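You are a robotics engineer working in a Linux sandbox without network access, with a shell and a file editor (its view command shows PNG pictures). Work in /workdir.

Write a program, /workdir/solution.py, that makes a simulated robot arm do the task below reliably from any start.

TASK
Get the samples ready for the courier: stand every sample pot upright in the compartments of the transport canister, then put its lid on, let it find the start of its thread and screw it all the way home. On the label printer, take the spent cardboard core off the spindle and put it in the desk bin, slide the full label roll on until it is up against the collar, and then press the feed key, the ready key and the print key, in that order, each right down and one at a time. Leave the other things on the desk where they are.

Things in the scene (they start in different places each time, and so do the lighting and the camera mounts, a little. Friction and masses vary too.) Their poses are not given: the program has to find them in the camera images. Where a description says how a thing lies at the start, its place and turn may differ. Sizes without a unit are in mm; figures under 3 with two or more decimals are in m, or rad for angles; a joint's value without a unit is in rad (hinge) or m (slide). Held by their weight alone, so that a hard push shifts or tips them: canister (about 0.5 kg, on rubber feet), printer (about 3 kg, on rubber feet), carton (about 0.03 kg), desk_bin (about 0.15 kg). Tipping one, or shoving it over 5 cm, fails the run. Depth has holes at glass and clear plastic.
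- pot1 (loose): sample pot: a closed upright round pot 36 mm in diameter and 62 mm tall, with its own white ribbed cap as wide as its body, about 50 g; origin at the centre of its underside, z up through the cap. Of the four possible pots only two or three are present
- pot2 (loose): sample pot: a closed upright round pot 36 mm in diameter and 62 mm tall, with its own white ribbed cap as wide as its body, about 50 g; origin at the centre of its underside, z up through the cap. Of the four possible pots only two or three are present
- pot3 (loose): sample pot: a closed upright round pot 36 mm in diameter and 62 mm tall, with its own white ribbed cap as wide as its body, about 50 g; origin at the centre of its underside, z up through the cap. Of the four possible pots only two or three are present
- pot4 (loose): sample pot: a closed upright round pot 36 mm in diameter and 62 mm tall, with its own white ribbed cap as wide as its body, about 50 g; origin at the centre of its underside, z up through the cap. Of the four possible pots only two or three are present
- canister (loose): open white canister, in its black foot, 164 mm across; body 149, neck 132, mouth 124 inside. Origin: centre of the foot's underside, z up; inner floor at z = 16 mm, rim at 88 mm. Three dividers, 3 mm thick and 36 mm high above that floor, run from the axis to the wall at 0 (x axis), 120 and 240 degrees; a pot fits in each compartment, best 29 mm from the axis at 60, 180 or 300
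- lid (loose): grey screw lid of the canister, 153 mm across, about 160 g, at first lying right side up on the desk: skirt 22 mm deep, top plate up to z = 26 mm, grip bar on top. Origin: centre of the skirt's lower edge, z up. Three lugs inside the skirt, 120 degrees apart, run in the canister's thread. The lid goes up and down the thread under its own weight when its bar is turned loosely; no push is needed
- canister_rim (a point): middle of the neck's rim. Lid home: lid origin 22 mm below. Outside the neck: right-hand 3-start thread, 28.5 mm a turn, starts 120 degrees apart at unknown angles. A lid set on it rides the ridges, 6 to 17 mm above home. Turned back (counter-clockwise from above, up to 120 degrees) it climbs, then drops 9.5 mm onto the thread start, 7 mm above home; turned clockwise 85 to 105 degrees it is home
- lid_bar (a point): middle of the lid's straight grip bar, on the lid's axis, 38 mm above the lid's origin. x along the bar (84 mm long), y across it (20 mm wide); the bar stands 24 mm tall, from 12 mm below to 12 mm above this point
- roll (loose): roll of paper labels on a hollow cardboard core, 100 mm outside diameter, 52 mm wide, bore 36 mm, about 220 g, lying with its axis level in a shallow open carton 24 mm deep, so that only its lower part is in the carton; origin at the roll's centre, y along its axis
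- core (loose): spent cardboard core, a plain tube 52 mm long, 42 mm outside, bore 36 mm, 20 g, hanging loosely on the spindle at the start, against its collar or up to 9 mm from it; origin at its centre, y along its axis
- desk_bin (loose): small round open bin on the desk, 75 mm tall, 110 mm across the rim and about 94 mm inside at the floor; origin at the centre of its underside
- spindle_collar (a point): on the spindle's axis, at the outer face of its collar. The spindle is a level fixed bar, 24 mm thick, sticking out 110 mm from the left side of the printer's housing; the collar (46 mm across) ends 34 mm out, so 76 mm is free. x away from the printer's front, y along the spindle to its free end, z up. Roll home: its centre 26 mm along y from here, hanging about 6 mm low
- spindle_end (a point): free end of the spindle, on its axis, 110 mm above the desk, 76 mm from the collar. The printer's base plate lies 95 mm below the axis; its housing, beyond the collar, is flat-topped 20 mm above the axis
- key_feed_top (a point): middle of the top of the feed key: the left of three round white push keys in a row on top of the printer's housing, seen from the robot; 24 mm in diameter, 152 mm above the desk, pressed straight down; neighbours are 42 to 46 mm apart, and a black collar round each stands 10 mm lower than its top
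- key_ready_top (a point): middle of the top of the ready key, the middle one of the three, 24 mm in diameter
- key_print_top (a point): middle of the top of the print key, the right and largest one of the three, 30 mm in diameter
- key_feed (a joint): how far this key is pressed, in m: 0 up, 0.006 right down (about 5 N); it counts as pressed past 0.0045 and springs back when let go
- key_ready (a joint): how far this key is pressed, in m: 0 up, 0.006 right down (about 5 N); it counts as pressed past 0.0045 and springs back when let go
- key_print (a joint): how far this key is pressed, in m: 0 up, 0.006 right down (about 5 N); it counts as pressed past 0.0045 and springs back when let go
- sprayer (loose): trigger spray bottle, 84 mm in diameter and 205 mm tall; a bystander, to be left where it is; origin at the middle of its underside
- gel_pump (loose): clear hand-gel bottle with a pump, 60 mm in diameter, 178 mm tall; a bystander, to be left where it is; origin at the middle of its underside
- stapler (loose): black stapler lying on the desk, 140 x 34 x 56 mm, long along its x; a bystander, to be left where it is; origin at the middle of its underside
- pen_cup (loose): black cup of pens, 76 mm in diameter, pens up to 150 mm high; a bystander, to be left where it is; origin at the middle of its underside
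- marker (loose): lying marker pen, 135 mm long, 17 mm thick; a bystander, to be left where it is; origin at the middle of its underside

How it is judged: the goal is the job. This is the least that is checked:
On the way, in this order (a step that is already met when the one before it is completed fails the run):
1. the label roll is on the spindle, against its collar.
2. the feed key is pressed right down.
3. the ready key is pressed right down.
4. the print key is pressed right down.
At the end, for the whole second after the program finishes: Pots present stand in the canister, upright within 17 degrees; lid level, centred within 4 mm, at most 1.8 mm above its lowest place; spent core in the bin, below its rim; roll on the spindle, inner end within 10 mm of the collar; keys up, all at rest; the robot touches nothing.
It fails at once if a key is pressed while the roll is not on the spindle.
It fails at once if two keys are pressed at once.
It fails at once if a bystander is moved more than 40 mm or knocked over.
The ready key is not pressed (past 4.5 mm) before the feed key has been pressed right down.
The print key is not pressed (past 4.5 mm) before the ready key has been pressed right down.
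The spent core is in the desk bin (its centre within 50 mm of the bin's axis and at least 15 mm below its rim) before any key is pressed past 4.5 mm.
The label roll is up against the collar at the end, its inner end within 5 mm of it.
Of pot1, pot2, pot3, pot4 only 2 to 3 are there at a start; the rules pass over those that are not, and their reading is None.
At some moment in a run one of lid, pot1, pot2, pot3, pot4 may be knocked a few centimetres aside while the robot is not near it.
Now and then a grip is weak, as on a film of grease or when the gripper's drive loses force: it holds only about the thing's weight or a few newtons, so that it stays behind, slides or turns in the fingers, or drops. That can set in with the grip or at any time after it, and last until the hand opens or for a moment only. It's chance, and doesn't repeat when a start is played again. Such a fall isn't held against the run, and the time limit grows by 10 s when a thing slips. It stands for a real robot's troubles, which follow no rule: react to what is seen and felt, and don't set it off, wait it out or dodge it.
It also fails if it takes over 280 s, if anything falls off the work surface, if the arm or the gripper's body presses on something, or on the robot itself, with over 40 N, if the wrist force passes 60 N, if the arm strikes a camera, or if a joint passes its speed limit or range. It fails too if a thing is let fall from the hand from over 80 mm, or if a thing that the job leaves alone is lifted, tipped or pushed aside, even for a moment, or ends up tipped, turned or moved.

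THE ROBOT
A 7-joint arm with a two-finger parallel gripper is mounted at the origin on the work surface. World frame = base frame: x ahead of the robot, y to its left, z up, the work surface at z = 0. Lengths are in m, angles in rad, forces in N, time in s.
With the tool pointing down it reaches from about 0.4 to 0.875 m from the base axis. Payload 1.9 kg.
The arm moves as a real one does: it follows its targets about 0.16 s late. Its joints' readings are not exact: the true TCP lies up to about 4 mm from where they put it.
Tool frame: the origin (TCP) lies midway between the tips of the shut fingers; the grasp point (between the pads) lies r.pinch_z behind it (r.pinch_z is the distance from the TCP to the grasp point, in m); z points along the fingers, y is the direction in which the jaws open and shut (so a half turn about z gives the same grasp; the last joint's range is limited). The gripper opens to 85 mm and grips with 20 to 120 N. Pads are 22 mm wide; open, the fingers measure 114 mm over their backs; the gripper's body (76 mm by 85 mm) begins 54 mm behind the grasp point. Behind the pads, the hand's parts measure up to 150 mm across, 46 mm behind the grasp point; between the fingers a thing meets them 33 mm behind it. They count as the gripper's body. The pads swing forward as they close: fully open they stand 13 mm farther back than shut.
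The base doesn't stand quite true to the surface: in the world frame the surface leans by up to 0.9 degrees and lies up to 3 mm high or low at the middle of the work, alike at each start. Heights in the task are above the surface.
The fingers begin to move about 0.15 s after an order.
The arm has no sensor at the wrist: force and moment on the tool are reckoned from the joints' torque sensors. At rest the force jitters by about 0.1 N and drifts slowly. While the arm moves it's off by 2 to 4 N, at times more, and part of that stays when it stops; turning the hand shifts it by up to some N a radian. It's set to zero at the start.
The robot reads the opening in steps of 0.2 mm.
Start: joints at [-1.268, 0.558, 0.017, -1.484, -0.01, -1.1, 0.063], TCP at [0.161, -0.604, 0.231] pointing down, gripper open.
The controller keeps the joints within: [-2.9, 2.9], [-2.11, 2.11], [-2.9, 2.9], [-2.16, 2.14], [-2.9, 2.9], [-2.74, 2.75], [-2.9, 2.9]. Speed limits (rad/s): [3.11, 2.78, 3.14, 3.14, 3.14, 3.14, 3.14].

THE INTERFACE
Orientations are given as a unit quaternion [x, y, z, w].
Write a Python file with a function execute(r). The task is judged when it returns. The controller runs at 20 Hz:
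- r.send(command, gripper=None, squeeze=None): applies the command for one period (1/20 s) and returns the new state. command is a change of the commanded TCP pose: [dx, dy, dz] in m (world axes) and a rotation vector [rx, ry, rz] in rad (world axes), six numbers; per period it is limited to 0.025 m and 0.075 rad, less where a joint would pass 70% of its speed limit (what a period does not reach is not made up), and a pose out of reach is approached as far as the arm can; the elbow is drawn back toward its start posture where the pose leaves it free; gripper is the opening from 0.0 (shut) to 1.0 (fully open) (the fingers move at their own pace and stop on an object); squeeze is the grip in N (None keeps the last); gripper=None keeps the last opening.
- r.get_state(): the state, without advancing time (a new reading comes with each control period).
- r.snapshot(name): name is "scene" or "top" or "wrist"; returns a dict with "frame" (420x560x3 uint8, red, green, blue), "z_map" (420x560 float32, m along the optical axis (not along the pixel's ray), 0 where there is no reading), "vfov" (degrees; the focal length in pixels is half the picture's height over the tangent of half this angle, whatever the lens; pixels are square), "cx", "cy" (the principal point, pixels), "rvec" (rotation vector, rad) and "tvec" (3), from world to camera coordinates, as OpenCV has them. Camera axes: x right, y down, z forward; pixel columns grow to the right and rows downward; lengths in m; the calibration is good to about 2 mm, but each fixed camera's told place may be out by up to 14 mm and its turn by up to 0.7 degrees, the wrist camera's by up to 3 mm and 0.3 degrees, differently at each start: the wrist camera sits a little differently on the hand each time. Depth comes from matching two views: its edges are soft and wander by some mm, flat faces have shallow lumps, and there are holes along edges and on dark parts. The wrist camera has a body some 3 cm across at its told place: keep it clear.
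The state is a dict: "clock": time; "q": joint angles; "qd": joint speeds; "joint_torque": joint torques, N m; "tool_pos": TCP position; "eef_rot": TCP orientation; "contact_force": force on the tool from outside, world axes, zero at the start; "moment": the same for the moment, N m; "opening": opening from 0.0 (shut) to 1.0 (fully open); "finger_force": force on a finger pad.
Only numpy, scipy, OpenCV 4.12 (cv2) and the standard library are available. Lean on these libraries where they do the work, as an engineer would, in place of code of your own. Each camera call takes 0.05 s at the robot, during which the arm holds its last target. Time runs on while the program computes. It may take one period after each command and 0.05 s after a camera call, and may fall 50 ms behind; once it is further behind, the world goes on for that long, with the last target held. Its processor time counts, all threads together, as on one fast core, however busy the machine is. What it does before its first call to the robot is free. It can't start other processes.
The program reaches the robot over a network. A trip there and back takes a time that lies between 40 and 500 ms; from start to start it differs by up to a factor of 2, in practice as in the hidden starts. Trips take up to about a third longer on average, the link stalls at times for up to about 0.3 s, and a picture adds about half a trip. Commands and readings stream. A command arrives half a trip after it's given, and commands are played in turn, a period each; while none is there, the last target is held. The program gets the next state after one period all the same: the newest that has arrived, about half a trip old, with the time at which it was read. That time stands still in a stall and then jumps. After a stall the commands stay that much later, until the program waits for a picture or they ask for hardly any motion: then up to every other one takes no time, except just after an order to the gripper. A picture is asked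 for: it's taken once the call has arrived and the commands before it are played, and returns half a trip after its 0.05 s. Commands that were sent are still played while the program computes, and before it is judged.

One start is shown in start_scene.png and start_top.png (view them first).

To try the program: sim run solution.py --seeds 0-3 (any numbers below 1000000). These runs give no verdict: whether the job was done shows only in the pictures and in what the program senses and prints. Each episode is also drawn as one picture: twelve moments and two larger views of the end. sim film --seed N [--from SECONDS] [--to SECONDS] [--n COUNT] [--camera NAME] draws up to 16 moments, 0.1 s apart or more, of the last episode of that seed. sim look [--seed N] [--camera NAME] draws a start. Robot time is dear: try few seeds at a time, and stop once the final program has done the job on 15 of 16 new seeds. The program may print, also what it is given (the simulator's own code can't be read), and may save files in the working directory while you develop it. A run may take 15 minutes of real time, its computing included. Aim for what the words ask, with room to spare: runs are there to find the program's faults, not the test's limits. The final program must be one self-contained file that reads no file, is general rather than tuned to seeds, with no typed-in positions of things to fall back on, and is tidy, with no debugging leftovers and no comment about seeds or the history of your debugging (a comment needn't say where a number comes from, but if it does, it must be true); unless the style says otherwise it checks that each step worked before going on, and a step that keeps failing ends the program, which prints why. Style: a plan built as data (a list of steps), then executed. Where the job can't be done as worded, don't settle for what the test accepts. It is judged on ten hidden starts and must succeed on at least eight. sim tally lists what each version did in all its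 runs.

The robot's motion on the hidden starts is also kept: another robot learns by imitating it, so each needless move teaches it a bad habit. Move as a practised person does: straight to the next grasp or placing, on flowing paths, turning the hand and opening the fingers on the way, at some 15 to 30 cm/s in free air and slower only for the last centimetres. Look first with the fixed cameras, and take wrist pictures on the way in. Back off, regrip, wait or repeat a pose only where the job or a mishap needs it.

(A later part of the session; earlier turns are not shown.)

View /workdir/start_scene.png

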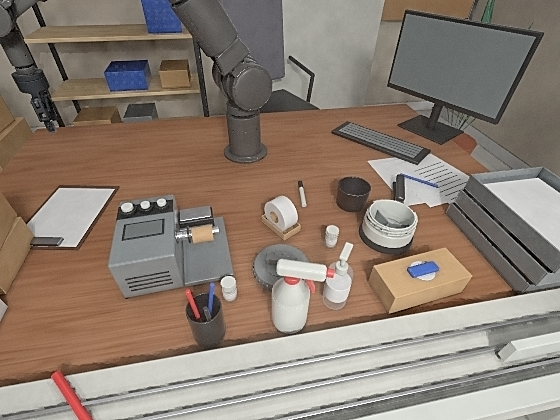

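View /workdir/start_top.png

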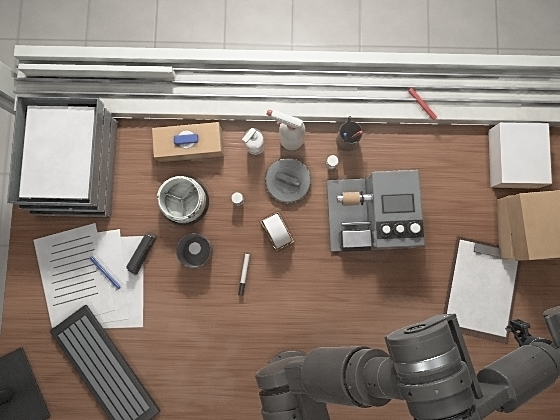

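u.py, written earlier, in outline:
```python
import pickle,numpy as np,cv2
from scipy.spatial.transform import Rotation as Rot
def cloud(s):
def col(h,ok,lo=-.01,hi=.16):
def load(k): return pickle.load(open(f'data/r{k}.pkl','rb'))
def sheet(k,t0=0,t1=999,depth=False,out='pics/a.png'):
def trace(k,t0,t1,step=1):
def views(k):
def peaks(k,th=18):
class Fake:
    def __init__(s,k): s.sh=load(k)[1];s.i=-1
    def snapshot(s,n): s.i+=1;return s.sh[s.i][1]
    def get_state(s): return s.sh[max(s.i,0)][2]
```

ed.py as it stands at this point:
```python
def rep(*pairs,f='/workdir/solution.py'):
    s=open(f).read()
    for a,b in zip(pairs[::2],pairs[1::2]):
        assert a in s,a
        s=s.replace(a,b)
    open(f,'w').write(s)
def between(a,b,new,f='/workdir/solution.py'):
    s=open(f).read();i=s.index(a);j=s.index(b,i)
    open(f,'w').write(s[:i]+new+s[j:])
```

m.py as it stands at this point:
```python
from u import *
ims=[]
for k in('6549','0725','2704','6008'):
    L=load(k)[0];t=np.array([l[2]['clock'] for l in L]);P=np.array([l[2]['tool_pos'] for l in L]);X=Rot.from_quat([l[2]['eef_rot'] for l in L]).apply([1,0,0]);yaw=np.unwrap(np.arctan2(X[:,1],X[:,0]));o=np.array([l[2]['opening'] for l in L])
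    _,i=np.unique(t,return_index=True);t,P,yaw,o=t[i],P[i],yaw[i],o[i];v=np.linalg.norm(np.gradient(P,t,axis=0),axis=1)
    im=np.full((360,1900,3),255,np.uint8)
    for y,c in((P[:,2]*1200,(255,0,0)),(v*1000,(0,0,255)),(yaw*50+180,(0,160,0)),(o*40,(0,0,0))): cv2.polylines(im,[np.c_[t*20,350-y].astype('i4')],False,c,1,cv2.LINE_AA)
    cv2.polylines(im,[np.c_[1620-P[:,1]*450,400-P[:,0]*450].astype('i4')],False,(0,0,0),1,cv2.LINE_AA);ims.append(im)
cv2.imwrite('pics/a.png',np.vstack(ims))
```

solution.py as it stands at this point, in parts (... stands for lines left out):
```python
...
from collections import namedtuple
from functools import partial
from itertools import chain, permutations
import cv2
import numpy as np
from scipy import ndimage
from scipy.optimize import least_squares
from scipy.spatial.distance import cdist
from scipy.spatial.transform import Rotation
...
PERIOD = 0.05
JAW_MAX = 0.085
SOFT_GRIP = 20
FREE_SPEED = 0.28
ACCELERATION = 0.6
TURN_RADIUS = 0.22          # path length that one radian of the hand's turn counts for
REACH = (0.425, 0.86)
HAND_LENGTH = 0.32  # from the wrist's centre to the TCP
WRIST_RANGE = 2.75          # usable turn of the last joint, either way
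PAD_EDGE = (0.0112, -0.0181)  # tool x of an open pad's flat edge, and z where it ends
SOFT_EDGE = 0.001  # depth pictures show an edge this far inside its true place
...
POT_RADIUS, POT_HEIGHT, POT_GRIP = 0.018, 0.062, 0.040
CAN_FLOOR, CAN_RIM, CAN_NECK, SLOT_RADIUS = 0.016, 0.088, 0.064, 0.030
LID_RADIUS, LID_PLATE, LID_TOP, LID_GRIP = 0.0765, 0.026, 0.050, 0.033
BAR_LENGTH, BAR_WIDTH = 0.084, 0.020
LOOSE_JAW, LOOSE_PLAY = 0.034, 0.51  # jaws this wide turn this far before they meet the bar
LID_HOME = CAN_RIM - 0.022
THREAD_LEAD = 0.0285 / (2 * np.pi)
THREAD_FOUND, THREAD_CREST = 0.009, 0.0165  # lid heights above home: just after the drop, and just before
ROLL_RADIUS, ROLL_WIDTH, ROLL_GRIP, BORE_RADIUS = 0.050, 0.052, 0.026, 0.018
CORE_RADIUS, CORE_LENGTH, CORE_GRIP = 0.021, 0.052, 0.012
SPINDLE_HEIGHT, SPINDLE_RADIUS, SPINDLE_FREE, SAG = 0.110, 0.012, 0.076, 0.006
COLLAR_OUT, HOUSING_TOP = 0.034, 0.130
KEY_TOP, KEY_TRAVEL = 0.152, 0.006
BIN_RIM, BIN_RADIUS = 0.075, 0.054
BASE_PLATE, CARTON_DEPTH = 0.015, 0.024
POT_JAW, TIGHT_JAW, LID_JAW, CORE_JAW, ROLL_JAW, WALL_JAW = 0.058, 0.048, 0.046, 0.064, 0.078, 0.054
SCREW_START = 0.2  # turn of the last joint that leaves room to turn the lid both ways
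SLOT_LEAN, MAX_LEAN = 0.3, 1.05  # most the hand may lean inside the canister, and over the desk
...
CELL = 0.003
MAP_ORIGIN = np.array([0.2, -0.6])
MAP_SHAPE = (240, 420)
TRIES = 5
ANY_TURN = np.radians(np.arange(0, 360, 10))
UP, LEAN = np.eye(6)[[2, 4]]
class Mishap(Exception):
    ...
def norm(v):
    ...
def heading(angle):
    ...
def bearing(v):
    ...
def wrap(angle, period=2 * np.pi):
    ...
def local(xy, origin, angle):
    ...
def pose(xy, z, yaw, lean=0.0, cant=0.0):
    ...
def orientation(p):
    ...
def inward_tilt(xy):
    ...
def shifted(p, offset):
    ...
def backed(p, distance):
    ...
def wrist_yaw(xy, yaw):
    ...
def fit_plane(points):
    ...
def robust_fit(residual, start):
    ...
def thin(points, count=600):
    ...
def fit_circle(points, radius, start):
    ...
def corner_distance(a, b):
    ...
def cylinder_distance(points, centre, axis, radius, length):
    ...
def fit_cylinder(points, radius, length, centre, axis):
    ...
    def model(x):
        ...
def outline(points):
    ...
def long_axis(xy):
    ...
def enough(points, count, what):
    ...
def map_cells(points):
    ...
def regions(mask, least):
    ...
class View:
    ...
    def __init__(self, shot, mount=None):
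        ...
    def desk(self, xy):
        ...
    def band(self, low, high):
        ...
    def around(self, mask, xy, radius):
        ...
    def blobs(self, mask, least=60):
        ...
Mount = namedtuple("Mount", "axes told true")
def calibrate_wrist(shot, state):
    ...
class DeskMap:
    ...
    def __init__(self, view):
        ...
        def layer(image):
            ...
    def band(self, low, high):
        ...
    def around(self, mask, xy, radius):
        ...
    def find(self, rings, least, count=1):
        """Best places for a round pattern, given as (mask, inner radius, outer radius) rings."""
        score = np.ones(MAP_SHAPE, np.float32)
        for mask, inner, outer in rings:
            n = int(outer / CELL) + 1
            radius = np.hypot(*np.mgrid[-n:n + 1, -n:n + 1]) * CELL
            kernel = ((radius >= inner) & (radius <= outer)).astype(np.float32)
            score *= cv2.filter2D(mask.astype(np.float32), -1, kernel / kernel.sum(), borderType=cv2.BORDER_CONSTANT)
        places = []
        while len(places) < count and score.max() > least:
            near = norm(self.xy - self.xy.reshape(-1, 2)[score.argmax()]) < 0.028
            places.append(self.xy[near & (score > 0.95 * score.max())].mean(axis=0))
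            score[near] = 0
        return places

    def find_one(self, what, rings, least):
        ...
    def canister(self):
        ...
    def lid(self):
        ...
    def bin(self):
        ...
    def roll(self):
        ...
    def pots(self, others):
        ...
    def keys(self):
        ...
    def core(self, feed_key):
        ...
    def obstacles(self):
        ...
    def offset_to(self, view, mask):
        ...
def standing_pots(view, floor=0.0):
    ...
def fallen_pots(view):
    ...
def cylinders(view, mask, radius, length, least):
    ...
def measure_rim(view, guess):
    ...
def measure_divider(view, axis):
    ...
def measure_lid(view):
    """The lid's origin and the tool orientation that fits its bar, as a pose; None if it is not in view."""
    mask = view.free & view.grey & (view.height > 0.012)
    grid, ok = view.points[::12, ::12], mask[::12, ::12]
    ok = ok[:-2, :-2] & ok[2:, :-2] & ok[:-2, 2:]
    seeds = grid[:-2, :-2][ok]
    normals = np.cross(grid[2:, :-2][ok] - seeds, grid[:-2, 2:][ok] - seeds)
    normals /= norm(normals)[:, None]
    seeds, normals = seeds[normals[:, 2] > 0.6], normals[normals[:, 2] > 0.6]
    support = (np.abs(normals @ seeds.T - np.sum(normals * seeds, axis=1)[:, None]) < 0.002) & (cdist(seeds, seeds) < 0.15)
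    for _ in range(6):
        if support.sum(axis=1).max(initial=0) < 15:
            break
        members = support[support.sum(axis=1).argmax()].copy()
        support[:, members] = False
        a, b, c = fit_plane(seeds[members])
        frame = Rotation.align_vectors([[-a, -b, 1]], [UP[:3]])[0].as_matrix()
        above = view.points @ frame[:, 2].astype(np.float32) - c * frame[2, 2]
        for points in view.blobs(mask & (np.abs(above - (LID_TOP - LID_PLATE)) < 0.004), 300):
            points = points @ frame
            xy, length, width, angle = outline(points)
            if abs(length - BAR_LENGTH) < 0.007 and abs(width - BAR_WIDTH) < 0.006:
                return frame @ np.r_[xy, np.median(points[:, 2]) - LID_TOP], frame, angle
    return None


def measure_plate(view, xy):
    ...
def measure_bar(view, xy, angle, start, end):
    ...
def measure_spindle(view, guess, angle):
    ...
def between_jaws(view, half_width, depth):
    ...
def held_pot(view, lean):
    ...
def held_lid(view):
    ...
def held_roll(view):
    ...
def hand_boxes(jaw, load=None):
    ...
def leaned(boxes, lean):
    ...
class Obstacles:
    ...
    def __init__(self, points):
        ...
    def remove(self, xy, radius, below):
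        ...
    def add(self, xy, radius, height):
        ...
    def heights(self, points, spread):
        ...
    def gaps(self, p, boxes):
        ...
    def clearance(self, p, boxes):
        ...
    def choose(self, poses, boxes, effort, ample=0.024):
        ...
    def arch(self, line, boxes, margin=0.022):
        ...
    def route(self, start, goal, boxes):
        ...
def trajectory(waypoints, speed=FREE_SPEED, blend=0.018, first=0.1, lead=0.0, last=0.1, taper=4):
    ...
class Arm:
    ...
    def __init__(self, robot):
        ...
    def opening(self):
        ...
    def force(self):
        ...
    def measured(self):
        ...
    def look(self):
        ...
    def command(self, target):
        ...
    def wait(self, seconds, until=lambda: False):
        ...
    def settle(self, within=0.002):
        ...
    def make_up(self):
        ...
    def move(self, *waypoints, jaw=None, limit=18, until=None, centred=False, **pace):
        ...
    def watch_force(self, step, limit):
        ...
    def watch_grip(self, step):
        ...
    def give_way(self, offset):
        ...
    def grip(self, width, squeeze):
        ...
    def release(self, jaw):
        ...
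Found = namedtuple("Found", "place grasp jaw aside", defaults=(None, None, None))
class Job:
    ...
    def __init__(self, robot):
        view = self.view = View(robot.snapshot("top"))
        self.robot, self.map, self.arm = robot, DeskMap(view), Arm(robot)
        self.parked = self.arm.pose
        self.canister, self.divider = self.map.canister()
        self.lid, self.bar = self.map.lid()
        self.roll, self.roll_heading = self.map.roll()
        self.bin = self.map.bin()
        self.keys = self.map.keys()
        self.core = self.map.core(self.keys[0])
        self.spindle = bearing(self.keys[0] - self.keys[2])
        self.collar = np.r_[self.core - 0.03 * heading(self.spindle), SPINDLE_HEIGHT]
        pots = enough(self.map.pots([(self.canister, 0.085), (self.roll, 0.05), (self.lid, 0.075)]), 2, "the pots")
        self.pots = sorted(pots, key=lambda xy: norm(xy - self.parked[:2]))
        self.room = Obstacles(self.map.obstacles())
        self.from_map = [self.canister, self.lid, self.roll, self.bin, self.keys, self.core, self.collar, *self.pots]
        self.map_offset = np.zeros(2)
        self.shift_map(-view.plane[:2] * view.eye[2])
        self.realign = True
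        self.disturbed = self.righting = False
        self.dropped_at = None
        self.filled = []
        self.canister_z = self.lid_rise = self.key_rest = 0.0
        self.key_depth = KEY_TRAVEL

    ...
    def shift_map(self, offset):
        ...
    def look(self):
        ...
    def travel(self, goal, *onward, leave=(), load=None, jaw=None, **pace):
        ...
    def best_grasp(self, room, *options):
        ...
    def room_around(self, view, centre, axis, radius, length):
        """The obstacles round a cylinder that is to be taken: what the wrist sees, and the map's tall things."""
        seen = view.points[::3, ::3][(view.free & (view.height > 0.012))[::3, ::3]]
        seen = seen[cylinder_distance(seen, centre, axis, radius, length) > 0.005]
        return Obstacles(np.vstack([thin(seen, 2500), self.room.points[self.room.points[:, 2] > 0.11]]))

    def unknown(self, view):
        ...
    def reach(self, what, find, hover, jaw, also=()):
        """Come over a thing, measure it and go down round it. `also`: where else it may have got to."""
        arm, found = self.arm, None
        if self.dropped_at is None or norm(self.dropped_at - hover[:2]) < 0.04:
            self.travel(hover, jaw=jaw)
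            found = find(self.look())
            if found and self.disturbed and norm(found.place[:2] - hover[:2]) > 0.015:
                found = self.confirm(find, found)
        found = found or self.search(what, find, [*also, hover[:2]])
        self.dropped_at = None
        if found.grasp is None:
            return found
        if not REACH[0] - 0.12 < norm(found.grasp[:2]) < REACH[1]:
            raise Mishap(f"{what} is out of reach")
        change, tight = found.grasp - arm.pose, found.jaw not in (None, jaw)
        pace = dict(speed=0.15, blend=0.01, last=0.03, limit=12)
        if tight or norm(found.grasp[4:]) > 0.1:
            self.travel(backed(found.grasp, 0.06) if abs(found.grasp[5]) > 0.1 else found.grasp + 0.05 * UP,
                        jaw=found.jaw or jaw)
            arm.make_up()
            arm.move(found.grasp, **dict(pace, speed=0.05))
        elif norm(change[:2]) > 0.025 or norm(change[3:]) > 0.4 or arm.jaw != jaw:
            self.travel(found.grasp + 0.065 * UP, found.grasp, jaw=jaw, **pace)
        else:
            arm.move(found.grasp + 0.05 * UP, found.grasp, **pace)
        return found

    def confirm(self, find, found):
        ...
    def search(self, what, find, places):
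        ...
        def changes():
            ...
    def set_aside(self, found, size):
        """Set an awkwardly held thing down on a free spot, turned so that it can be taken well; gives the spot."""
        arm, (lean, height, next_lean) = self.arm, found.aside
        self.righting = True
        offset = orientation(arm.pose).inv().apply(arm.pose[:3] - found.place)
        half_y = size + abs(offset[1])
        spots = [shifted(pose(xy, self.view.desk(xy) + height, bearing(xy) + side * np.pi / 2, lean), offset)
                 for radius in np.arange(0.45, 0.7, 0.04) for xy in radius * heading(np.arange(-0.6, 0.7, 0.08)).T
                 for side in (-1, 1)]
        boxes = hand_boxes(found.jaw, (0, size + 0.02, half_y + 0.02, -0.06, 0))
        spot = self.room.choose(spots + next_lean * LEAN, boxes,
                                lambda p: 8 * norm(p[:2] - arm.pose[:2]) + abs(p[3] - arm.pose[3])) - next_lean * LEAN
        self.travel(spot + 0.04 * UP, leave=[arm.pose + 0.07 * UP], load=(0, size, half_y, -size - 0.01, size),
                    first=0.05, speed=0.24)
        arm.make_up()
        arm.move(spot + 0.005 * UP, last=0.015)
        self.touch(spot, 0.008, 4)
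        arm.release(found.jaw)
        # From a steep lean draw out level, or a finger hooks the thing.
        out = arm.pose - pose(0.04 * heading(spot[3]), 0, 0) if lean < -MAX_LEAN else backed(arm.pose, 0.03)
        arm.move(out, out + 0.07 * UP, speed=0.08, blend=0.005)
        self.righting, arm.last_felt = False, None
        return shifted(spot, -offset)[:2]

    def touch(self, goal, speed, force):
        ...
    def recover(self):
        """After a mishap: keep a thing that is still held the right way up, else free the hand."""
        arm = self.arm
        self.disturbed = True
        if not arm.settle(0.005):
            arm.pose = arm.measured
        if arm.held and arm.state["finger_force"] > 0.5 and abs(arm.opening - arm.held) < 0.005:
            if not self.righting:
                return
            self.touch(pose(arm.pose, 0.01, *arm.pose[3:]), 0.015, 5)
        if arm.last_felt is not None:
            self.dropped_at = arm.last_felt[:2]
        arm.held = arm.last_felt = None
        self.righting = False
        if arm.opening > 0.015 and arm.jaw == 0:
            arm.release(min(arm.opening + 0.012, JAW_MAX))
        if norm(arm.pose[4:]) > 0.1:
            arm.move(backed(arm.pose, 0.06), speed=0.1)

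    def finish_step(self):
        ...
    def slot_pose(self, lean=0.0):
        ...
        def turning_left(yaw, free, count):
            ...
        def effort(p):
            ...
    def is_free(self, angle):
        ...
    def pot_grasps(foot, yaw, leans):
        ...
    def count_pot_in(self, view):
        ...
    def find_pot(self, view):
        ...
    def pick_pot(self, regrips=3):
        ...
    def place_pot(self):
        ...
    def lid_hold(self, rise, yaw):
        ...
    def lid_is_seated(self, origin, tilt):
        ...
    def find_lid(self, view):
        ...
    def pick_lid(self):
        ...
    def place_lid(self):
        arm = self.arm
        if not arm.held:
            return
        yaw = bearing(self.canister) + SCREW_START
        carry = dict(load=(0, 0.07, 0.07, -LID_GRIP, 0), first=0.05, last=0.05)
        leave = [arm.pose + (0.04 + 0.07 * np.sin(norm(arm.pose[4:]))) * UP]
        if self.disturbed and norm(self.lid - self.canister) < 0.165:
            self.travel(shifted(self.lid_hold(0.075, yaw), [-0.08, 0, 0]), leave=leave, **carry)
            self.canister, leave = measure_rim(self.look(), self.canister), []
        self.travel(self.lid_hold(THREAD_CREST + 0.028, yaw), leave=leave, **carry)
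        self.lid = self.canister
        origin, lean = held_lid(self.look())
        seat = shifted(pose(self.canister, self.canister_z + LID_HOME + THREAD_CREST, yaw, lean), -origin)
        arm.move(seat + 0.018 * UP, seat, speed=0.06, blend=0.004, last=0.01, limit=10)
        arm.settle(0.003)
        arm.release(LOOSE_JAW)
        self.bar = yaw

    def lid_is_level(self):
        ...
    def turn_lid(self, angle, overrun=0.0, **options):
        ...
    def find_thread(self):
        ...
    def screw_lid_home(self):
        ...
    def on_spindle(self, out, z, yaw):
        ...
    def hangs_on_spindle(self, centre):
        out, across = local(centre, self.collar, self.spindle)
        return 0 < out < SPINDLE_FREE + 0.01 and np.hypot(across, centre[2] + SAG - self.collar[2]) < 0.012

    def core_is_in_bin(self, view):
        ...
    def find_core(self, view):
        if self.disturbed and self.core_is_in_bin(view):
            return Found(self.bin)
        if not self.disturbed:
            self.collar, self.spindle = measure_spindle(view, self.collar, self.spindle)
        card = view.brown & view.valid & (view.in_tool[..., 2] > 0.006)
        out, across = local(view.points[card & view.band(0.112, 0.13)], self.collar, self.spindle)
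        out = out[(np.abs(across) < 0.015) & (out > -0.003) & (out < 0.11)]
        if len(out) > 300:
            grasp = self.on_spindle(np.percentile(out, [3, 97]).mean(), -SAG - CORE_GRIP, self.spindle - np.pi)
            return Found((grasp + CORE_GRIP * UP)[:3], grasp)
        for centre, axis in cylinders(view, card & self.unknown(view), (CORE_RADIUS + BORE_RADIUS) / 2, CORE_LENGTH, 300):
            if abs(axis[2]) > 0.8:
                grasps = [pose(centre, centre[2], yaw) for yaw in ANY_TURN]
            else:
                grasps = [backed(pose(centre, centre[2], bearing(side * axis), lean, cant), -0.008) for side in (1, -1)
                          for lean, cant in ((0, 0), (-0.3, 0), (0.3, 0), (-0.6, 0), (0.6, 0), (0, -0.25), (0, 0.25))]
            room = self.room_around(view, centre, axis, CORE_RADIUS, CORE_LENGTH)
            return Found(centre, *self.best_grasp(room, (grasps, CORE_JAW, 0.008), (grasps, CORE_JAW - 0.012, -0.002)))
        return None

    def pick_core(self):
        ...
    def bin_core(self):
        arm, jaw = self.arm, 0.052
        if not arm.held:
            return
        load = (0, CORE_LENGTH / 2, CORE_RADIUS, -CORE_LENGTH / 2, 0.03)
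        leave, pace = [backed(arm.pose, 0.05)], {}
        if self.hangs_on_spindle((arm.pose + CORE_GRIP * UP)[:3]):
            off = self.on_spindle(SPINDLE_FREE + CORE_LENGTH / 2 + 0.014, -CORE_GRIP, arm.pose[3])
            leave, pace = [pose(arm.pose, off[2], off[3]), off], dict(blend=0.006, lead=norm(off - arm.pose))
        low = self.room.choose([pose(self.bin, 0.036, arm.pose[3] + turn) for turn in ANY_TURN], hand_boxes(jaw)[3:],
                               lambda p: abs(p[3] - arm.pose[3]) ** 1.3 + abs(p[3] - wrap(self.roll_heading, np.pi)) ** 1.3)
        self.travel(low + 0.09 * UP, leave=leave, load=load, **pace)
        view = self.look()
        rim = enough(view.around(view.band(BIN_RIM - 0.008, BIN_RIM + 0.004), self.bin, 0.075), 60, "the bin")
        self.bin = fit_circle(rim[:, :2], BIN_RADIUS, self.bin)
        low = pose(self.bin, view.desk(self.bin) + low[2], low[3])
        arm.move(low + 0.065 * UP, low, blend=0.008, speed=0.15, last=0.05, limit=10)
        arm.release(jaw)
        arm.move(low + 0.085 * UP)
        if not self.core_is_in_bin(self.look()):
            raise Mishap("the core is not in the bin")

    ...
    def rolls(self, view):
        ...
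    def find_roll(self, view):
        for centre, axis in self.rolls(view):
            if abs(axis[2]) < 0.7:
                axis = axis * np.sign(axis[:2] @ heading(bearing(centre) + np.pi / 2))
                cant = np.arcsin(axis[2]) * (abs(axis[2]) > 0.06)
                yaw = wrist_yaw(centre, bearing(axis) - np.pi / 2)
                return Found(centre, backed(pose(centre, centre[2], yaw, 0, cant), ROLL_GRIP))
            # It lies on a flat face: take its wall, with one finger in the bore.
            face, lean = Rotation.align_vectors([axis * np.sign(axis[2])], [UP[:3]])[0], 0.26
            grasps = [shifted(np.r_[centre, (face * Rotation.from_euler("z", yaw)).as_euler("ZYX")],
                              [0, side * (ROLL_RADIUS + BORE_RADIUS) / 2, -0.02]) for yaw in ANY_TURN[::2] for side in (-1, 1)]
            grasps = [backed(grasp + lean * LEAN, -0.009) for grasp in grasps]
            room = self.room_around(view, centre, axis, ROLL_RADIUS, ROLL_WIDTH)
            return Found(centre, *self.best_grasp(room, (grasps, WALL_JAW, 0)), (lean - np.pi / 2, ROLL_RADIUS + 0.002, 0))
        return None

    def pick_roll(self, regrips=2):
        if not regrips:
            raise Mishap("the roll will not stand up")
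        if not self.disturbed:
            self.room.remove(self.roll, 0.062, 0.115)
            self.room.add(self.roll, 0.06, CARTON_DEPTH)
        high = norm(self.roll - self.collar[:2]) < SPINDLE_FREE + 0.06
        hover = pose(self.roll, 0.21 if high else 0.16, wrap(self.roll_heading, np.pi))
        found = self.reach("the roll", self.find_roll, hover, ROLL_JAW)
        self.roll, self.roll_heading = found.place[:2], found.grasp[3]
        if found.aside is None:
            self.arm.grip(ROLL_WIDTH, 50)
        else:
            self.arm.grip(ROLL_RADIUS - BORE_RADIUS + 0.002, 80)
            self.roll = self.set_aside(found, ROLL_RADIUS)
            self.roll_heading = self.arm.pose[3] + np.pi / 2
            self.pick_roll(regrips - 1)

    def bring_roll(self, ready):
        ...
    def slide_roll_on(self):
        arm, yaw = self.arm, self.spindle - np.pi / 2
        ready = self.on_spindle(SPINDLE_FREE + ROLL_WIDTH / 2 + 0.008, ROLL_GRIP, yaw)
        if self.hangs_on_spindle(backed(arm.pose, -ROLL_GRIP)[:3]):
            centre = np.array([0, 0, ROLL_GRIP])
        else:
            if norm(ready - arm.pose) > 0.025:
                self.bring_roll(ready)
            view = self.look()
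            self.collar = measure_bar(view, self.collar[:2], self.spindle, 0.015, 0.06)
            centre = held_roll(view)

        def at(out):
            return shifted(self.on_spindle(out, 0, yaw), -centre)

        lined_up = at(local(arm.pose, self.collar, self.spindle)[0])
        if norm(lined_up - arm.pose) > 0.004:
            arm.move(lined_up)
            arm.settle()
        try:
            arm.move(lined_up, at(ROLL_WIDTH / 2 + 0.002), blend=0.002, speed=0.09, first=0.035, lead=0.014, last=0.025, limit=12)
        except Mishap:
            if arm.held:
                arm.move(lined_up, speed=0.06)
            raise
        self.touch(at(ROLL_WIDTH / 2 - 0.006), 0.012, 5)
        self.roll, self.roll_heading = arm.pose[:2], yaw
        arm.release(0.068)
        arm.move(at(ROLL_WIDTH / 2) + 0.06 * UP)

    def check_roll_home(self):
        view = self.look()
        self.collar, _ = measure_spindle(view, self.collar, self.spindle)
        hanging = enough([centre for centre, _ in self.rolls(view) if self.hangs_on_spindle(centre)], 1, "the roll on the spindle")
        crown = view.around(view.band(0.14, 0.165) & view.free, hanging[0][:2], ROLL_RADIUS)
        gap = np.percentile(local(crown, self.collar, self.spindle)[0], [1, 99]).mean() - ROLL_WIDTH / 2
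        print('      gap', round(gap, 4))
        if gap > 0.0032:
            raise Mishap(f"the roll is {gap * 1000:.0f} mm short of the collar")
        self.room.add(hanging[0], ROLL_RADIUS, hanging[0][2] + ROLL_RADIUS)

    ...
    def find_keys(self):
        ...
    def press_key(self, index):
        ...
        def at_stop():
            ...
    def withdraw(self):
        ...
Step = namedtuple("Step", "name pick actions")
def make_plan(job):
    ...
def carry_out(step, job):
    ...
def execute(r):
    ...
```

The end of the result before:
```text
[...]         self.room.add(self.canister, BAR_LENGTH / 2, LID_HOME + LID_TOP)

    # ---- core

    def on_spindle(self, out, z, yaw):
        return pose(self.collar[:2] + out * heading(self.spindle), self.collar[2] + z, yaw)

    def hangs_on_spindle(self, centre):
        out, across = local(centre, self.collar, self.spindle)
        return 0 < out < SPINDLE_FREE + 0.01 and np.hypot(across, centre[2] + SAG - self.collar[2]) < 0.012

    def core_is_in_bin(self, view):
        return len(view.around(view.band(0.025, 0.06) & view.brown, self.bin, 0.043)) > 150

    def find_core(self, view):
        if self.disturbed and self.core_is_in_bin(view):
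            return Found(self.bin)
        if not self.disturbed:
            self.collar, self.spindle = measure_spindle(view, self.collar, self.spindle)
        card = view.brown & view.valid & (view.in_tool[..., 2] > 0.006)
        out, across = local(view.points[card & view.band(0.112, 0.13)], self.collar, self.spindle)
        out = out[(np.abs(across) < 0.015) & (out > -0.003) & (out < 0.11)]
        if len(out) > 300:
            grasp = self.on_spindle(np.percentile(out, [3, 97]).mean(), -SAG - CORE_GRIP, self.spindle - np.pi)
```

```bash
cd /workdir; python3 -c "
from u import *
trace('4387',47,51,6)"; python3 - <<'E'
from ed import *
rep("half_y + 0.02, -0.06, 0))\n","half_y + 0.02, -0.06, 0)) + [0, 0.015, 0, 0, 0]\n","np.arange(0.45, 0.7, 0.04)","np.arange(0.42, 0.7, 0.04)",
"0 < out < SPINDLE_FREE + 0.01 and","0 < out < SPINDLE_FREE + 0.028 and",
'''        if norm(arm.pose[4:]) > 0.1:
            arm.move(backed(arm.pose, 0.06), speed=0.1)
''','''        if arm.pose[2] < self.clear_z - 0.005:
            arm.move(backed(arm.pose, 0.02), pose(backed(arm.pose, 0.02), max(self.clear_z, arm.pose[2] + 0.02), *arm.pose[3:]))
''',"self.canister_z = self.lid_rise = self.key_rest = 0.0","self.canister_z = self.lid_rise = self.key_rest = self.clear_z = 0.0",
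"        change, tight = found.grasp","        self.clear_z = found.grasp[2] + 0.06\n        change, tight = found.grasp",
"        self.lid = self.canister\n","        self.lid, self.clear_z = self.canister, arm.pose[2] + 0.01\n",
"        if self.hangs_on_spindle(backed(arm.pose, -ROLL_GRIP)[:3]):\n            centre = np.array([0, 0, ROLL_GRIP])","        self.clear_z = ready[2] + 0.05\n        if self.hangs_on_spindle(backed(arm.pose, -ROLL_GRIP)[:3]):\n            centre = np.array([0, 0, ROLL_GRIP + SAG])",
'''        if not self.disturbed:
            self.collar, self.spindle = measure_spindle(view, self.collar, self.spindle)
''','''        if not self.spindle_measured:
            self.collar, self.spindle = measure_spindle(view, self.collar, self.spindle)
            self.spindle_measured = True
''',"self.disturbed = self.righting = False","self.disturbed = self.righting = self.spindle_measured = False",
"hand_boxes(jaw)[3:]","hand_boxes(jaw)[2:]",
'''            if abs(axis[2]) < 0.7:
''','''            if self.hangs_on_spindle(centre):
                return Found(centre, pose(centre, self.collar[2] + ROLL_GRIP, self.spindle - np.pi / 2))
            room = self.room_around(view, centre, axis, ROLL_RADIUS, ROLL_WIDTH)
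            if abs(axis[2]) < 0.7:
''','''                return Found(centre, backed(pose(centre, centre[2], yaw, 0, cant), ROLL_GRIP))
''','''                grasps = [backed(pose(centre, centre[2], yaw, lean, cant), ROLL_GRIP) for lean in (0, -0.3, 0.3)]
                return Found(centre, *self.best_grasp(room, (grasps[:1], ROLL_JAW, 0.003), (grasps, 0.064, -0.004)))
''','''            room = self.room_around(view, centre, axis, ROLL_RADIUS, ROLL_WIDTH)
            return Found(centre, *self.best_grasp(room, (grasps, WALL''','''            return Found(centre, *self.best_grasp(room, (grasps, WALL''',
'''        seen = seen[cylinder_distance(seen, centre, axis, radius, length) > 0.005]
        return Obstacles(np.vstack([thin(seen, 2500), self.room.points[self.room.points[:, 2] > 0.11]]))''',
'''        seen = seen[cylinder_distance(seen, centre, axis, radius, length) > 0.006]
        return Obstacles(np.vstack([thin(seen, 2500), self.room.points[self.room.points[:, 2] > 0.118]]))''',
"        print('      gap', round(gap, 4))\n","",
"The lid's origin and the tool orientation that fits its bar, as a pose; None if it is not in view.","The lid's origin, its plate's axes and the bar's heading in them; None if it is not in view.")
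E
mkdir -p data/old; sim run probe.py --seeds 100-123 >/dev/null; cat > m.py <<'E'
from u import *
from solution import *
import solution,glob,inspect,textwrap
src=textwrap.dedent(inspect.getsource(DeskMap.find)).replace("    places = []\n","    places = [];s2=score.copy();o=[]\n    for _ in range(count+1):\n        o.append(int(100*s2.max()));s2[norm(self.xy - self.xy.reshape(-1, 2)[s2.argmax()])<(.028 if count>1 else .05)]=0\n    print(o,end=' ')\n")
exec(src,solution.__dict__);DeskMap.find=solution.find
class F:
    def __init__(s,d): s.d=d
    def snapshot(s,n): return s.d[n]
    def get_state(s): return s.d['state']
print('can45 lid50 roll55 bin35 keys50 core15 pots72')
for i in range(38):
    d=pickle.load(open(f'data/start_{i}.pkl','rb'));print(i,end=' ');j=Job(F(d))
    V=[int(j.map.value[tuple(map_cells((p-j.map_offset)[None])[0][0])]) for p in j.pots]
    ready=j.on_spindle(.11,.026,j.spindle-np.pi/2);T=Obstacles(j.room.points[(local(j.room.points,j.collar,j.spindle)[0]>.095)&(j.room.points[:,2]>.115)])
    print(min(V),'stage',round(T.clearance(ready,hand_boxes(.052,(0,.05,.026,-.076,0)))*1e3),((j.arm.mount.true-j.arm.mount.told)*1e3).round(1))
E
python3 m.py; awk 'length>120' solution.py | wc -l
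```

```text
47.01 [510.9 224.1 145.1] [ -3.5 -11.2   6.3] yaw -22 F [-3.3 -3.8 -2. ] Mz 0.38 g 0 30.3 71
47.31 [517.8 242.1 143.8] [ -9.5 -16.1   2.5] yaw -28 F [-3.2 -1.4 -2.7] Mz 0.26 g 0 30.3 71
47.61 [524.8 260.  142.4] [ -8.4 -15.3   2. ] yaw -34 F [-3.7 -0.1 -3.7] Mz 0.33 g 0 30.3 71
47.91 [531.8 277.9 141. ] [ -8.5 -15.7   1.8] yaw -39 F [-4.8  0.1 -5.7] Mz 0.28 g 0 30.3 71
48.21 [538.8 295.8 139.6] [ -8.5 -15.7   1.7] yaw -45 F [-3.7 -0.2 -7.1] Mz -0.05 g 0 30.3 71
48.51 [545.7 313.7 138.2] [ -9.4 -14.2   2. ] yaw -51 F [-4.1  0.5 -7.6] Mz -0.07 g 0 29.9 85
48.81 [551.3 328.1 133.3] [-7.7 -9.4 10.4] yaw -57 F [-1.8  1.8 -8.7] Mz 0.30 g 0 29.9 85
49.11 [552.5 331.1  99.1] [-3.9 -0.  34.7] yaw -62 F [ -2.9   0.5 -10. ] Mz -0.32 g 0 29.9 85
49.41 [552.5 331.2  87.3] [-1.2  0.2  9.3] yaw -60 F [-2.2  2.2 -9.1] Mz 0.29 g 0 29.9 85
49.71 [552.5 331.2  76. ] [ 0.1 -0.2  9.8] yaw -60 F [-3.5  1.7 -8.5] Mz -0.07 g 0 29.9 85
can45 lid50 roll55 bin35 keys50 core15 pots72
0 [88, 23] [99, 26] [100, 39] [91, 21] [98, 98, 90, 45] [64, 10] [99, 99, 40, 38] 219 stage 100 [ 0.4 -1.   0.4]
1 [96, 22] [99, 21] [100, 20] [71, 14] [98, 96, 93, 44] [60, 5] [99, 99, 40, 39] 227 stage 100 [ 0.4  2.  -1. ]
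2 [77, 24] [99, 29] [100, 41] [87, 25] [97, 97, 92, 48] [43, 22] [99, 99, 99, 40] 189 stage 62 [-1.3 -0.1 -2.2]
3 [94, 22] [99, 21] [100, 29] [86, 35] [100, 97, 95, 48] [53, 14] [99, 99, 39, 37] 214 stage -1 [-1.4 -0.2  0.6]
4 [90, 24] [100, 24] [100, 20] [86, 28] [100, 98, 90, 40] [53, 18] [99, 99, 40, 38] 223 stage 100 [ 1.4 -0.3 -1.2]
5 [97, 23] [99, 22] [100, 30] [79, 27] [98, 98, 97, 51] [57, 3] [99, 99, 39, 39] 214 stage 100 [-2.9 -0.6 -1.3]
6 [87, 24] [99, 29] [100, 38] [87, 25] [100, 100, 94, 47] [54, 13] [99, 99, 41, 40] 219 stage 100 [-0.2  1.1 -0.4]
7 [96, 25] [100, 25] [100, 40] [78, 22] [100, 98, 95, 50] [51, 12] [99, 99, 46, 43] 215 stage 100 [-0.9 -0.9  2.7]
8 [93, 23] [99, 21] [100, 45] [84, 37] [100, 97, 95, 51] [52, 4] [99, 99, 99, 38] 221 stage 100 [-1.   0.8  0.4]
9 [95, 22] [99, 22] [100, 28] [68, 22] [100, 97, 96, 40] [56, 16] [99, 99, 99, 42] 219 stage 100 [-0.9 -1.3 -0.8]
10 [84, 22] [99, 36] [100, 28] [67, 24] [100, 100, 96, 40] [67, 21] [99, 99, 99, 49] 214 stage 100 [ 0.9  1.9 -1.8]
11 [87, 23] [100, 23] [100, 31] [70, 25] [100, 100, 88, 47] [56, 6] [99, 99, 99, 52] 209 stage 100 [ 1.6 -0.6 -2.2]
12 [98, 23] [99, 21] [100, 32] [91, 31] [100, 97, 89, 30] [55, 16] [99, 99, 99, 39] 214 stage 100 [-2.1  0.2  0.7]
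13 [92, 22] [100, 24] [100, 37] [88, 17] [100, 98, 96, 24] [53, 28] [99, 99, 99, 38] 214 stage 100 [-0.8 -1.5  0.6]
19
Traceback (most recent call last):
  File "/workdir/m.py", line 12, in <module>
    d=pickle.load(open(f'data/start_{i}.pkl','rb'));print(i,end=' ');j=Job(F(d))
                  ~~~~^^^^^^^^^^^^^^^^^^^^^^^^^^^^
FileNotFoundError: [Errno 2] No such file or directory: 'data/start_14.pkl'
```

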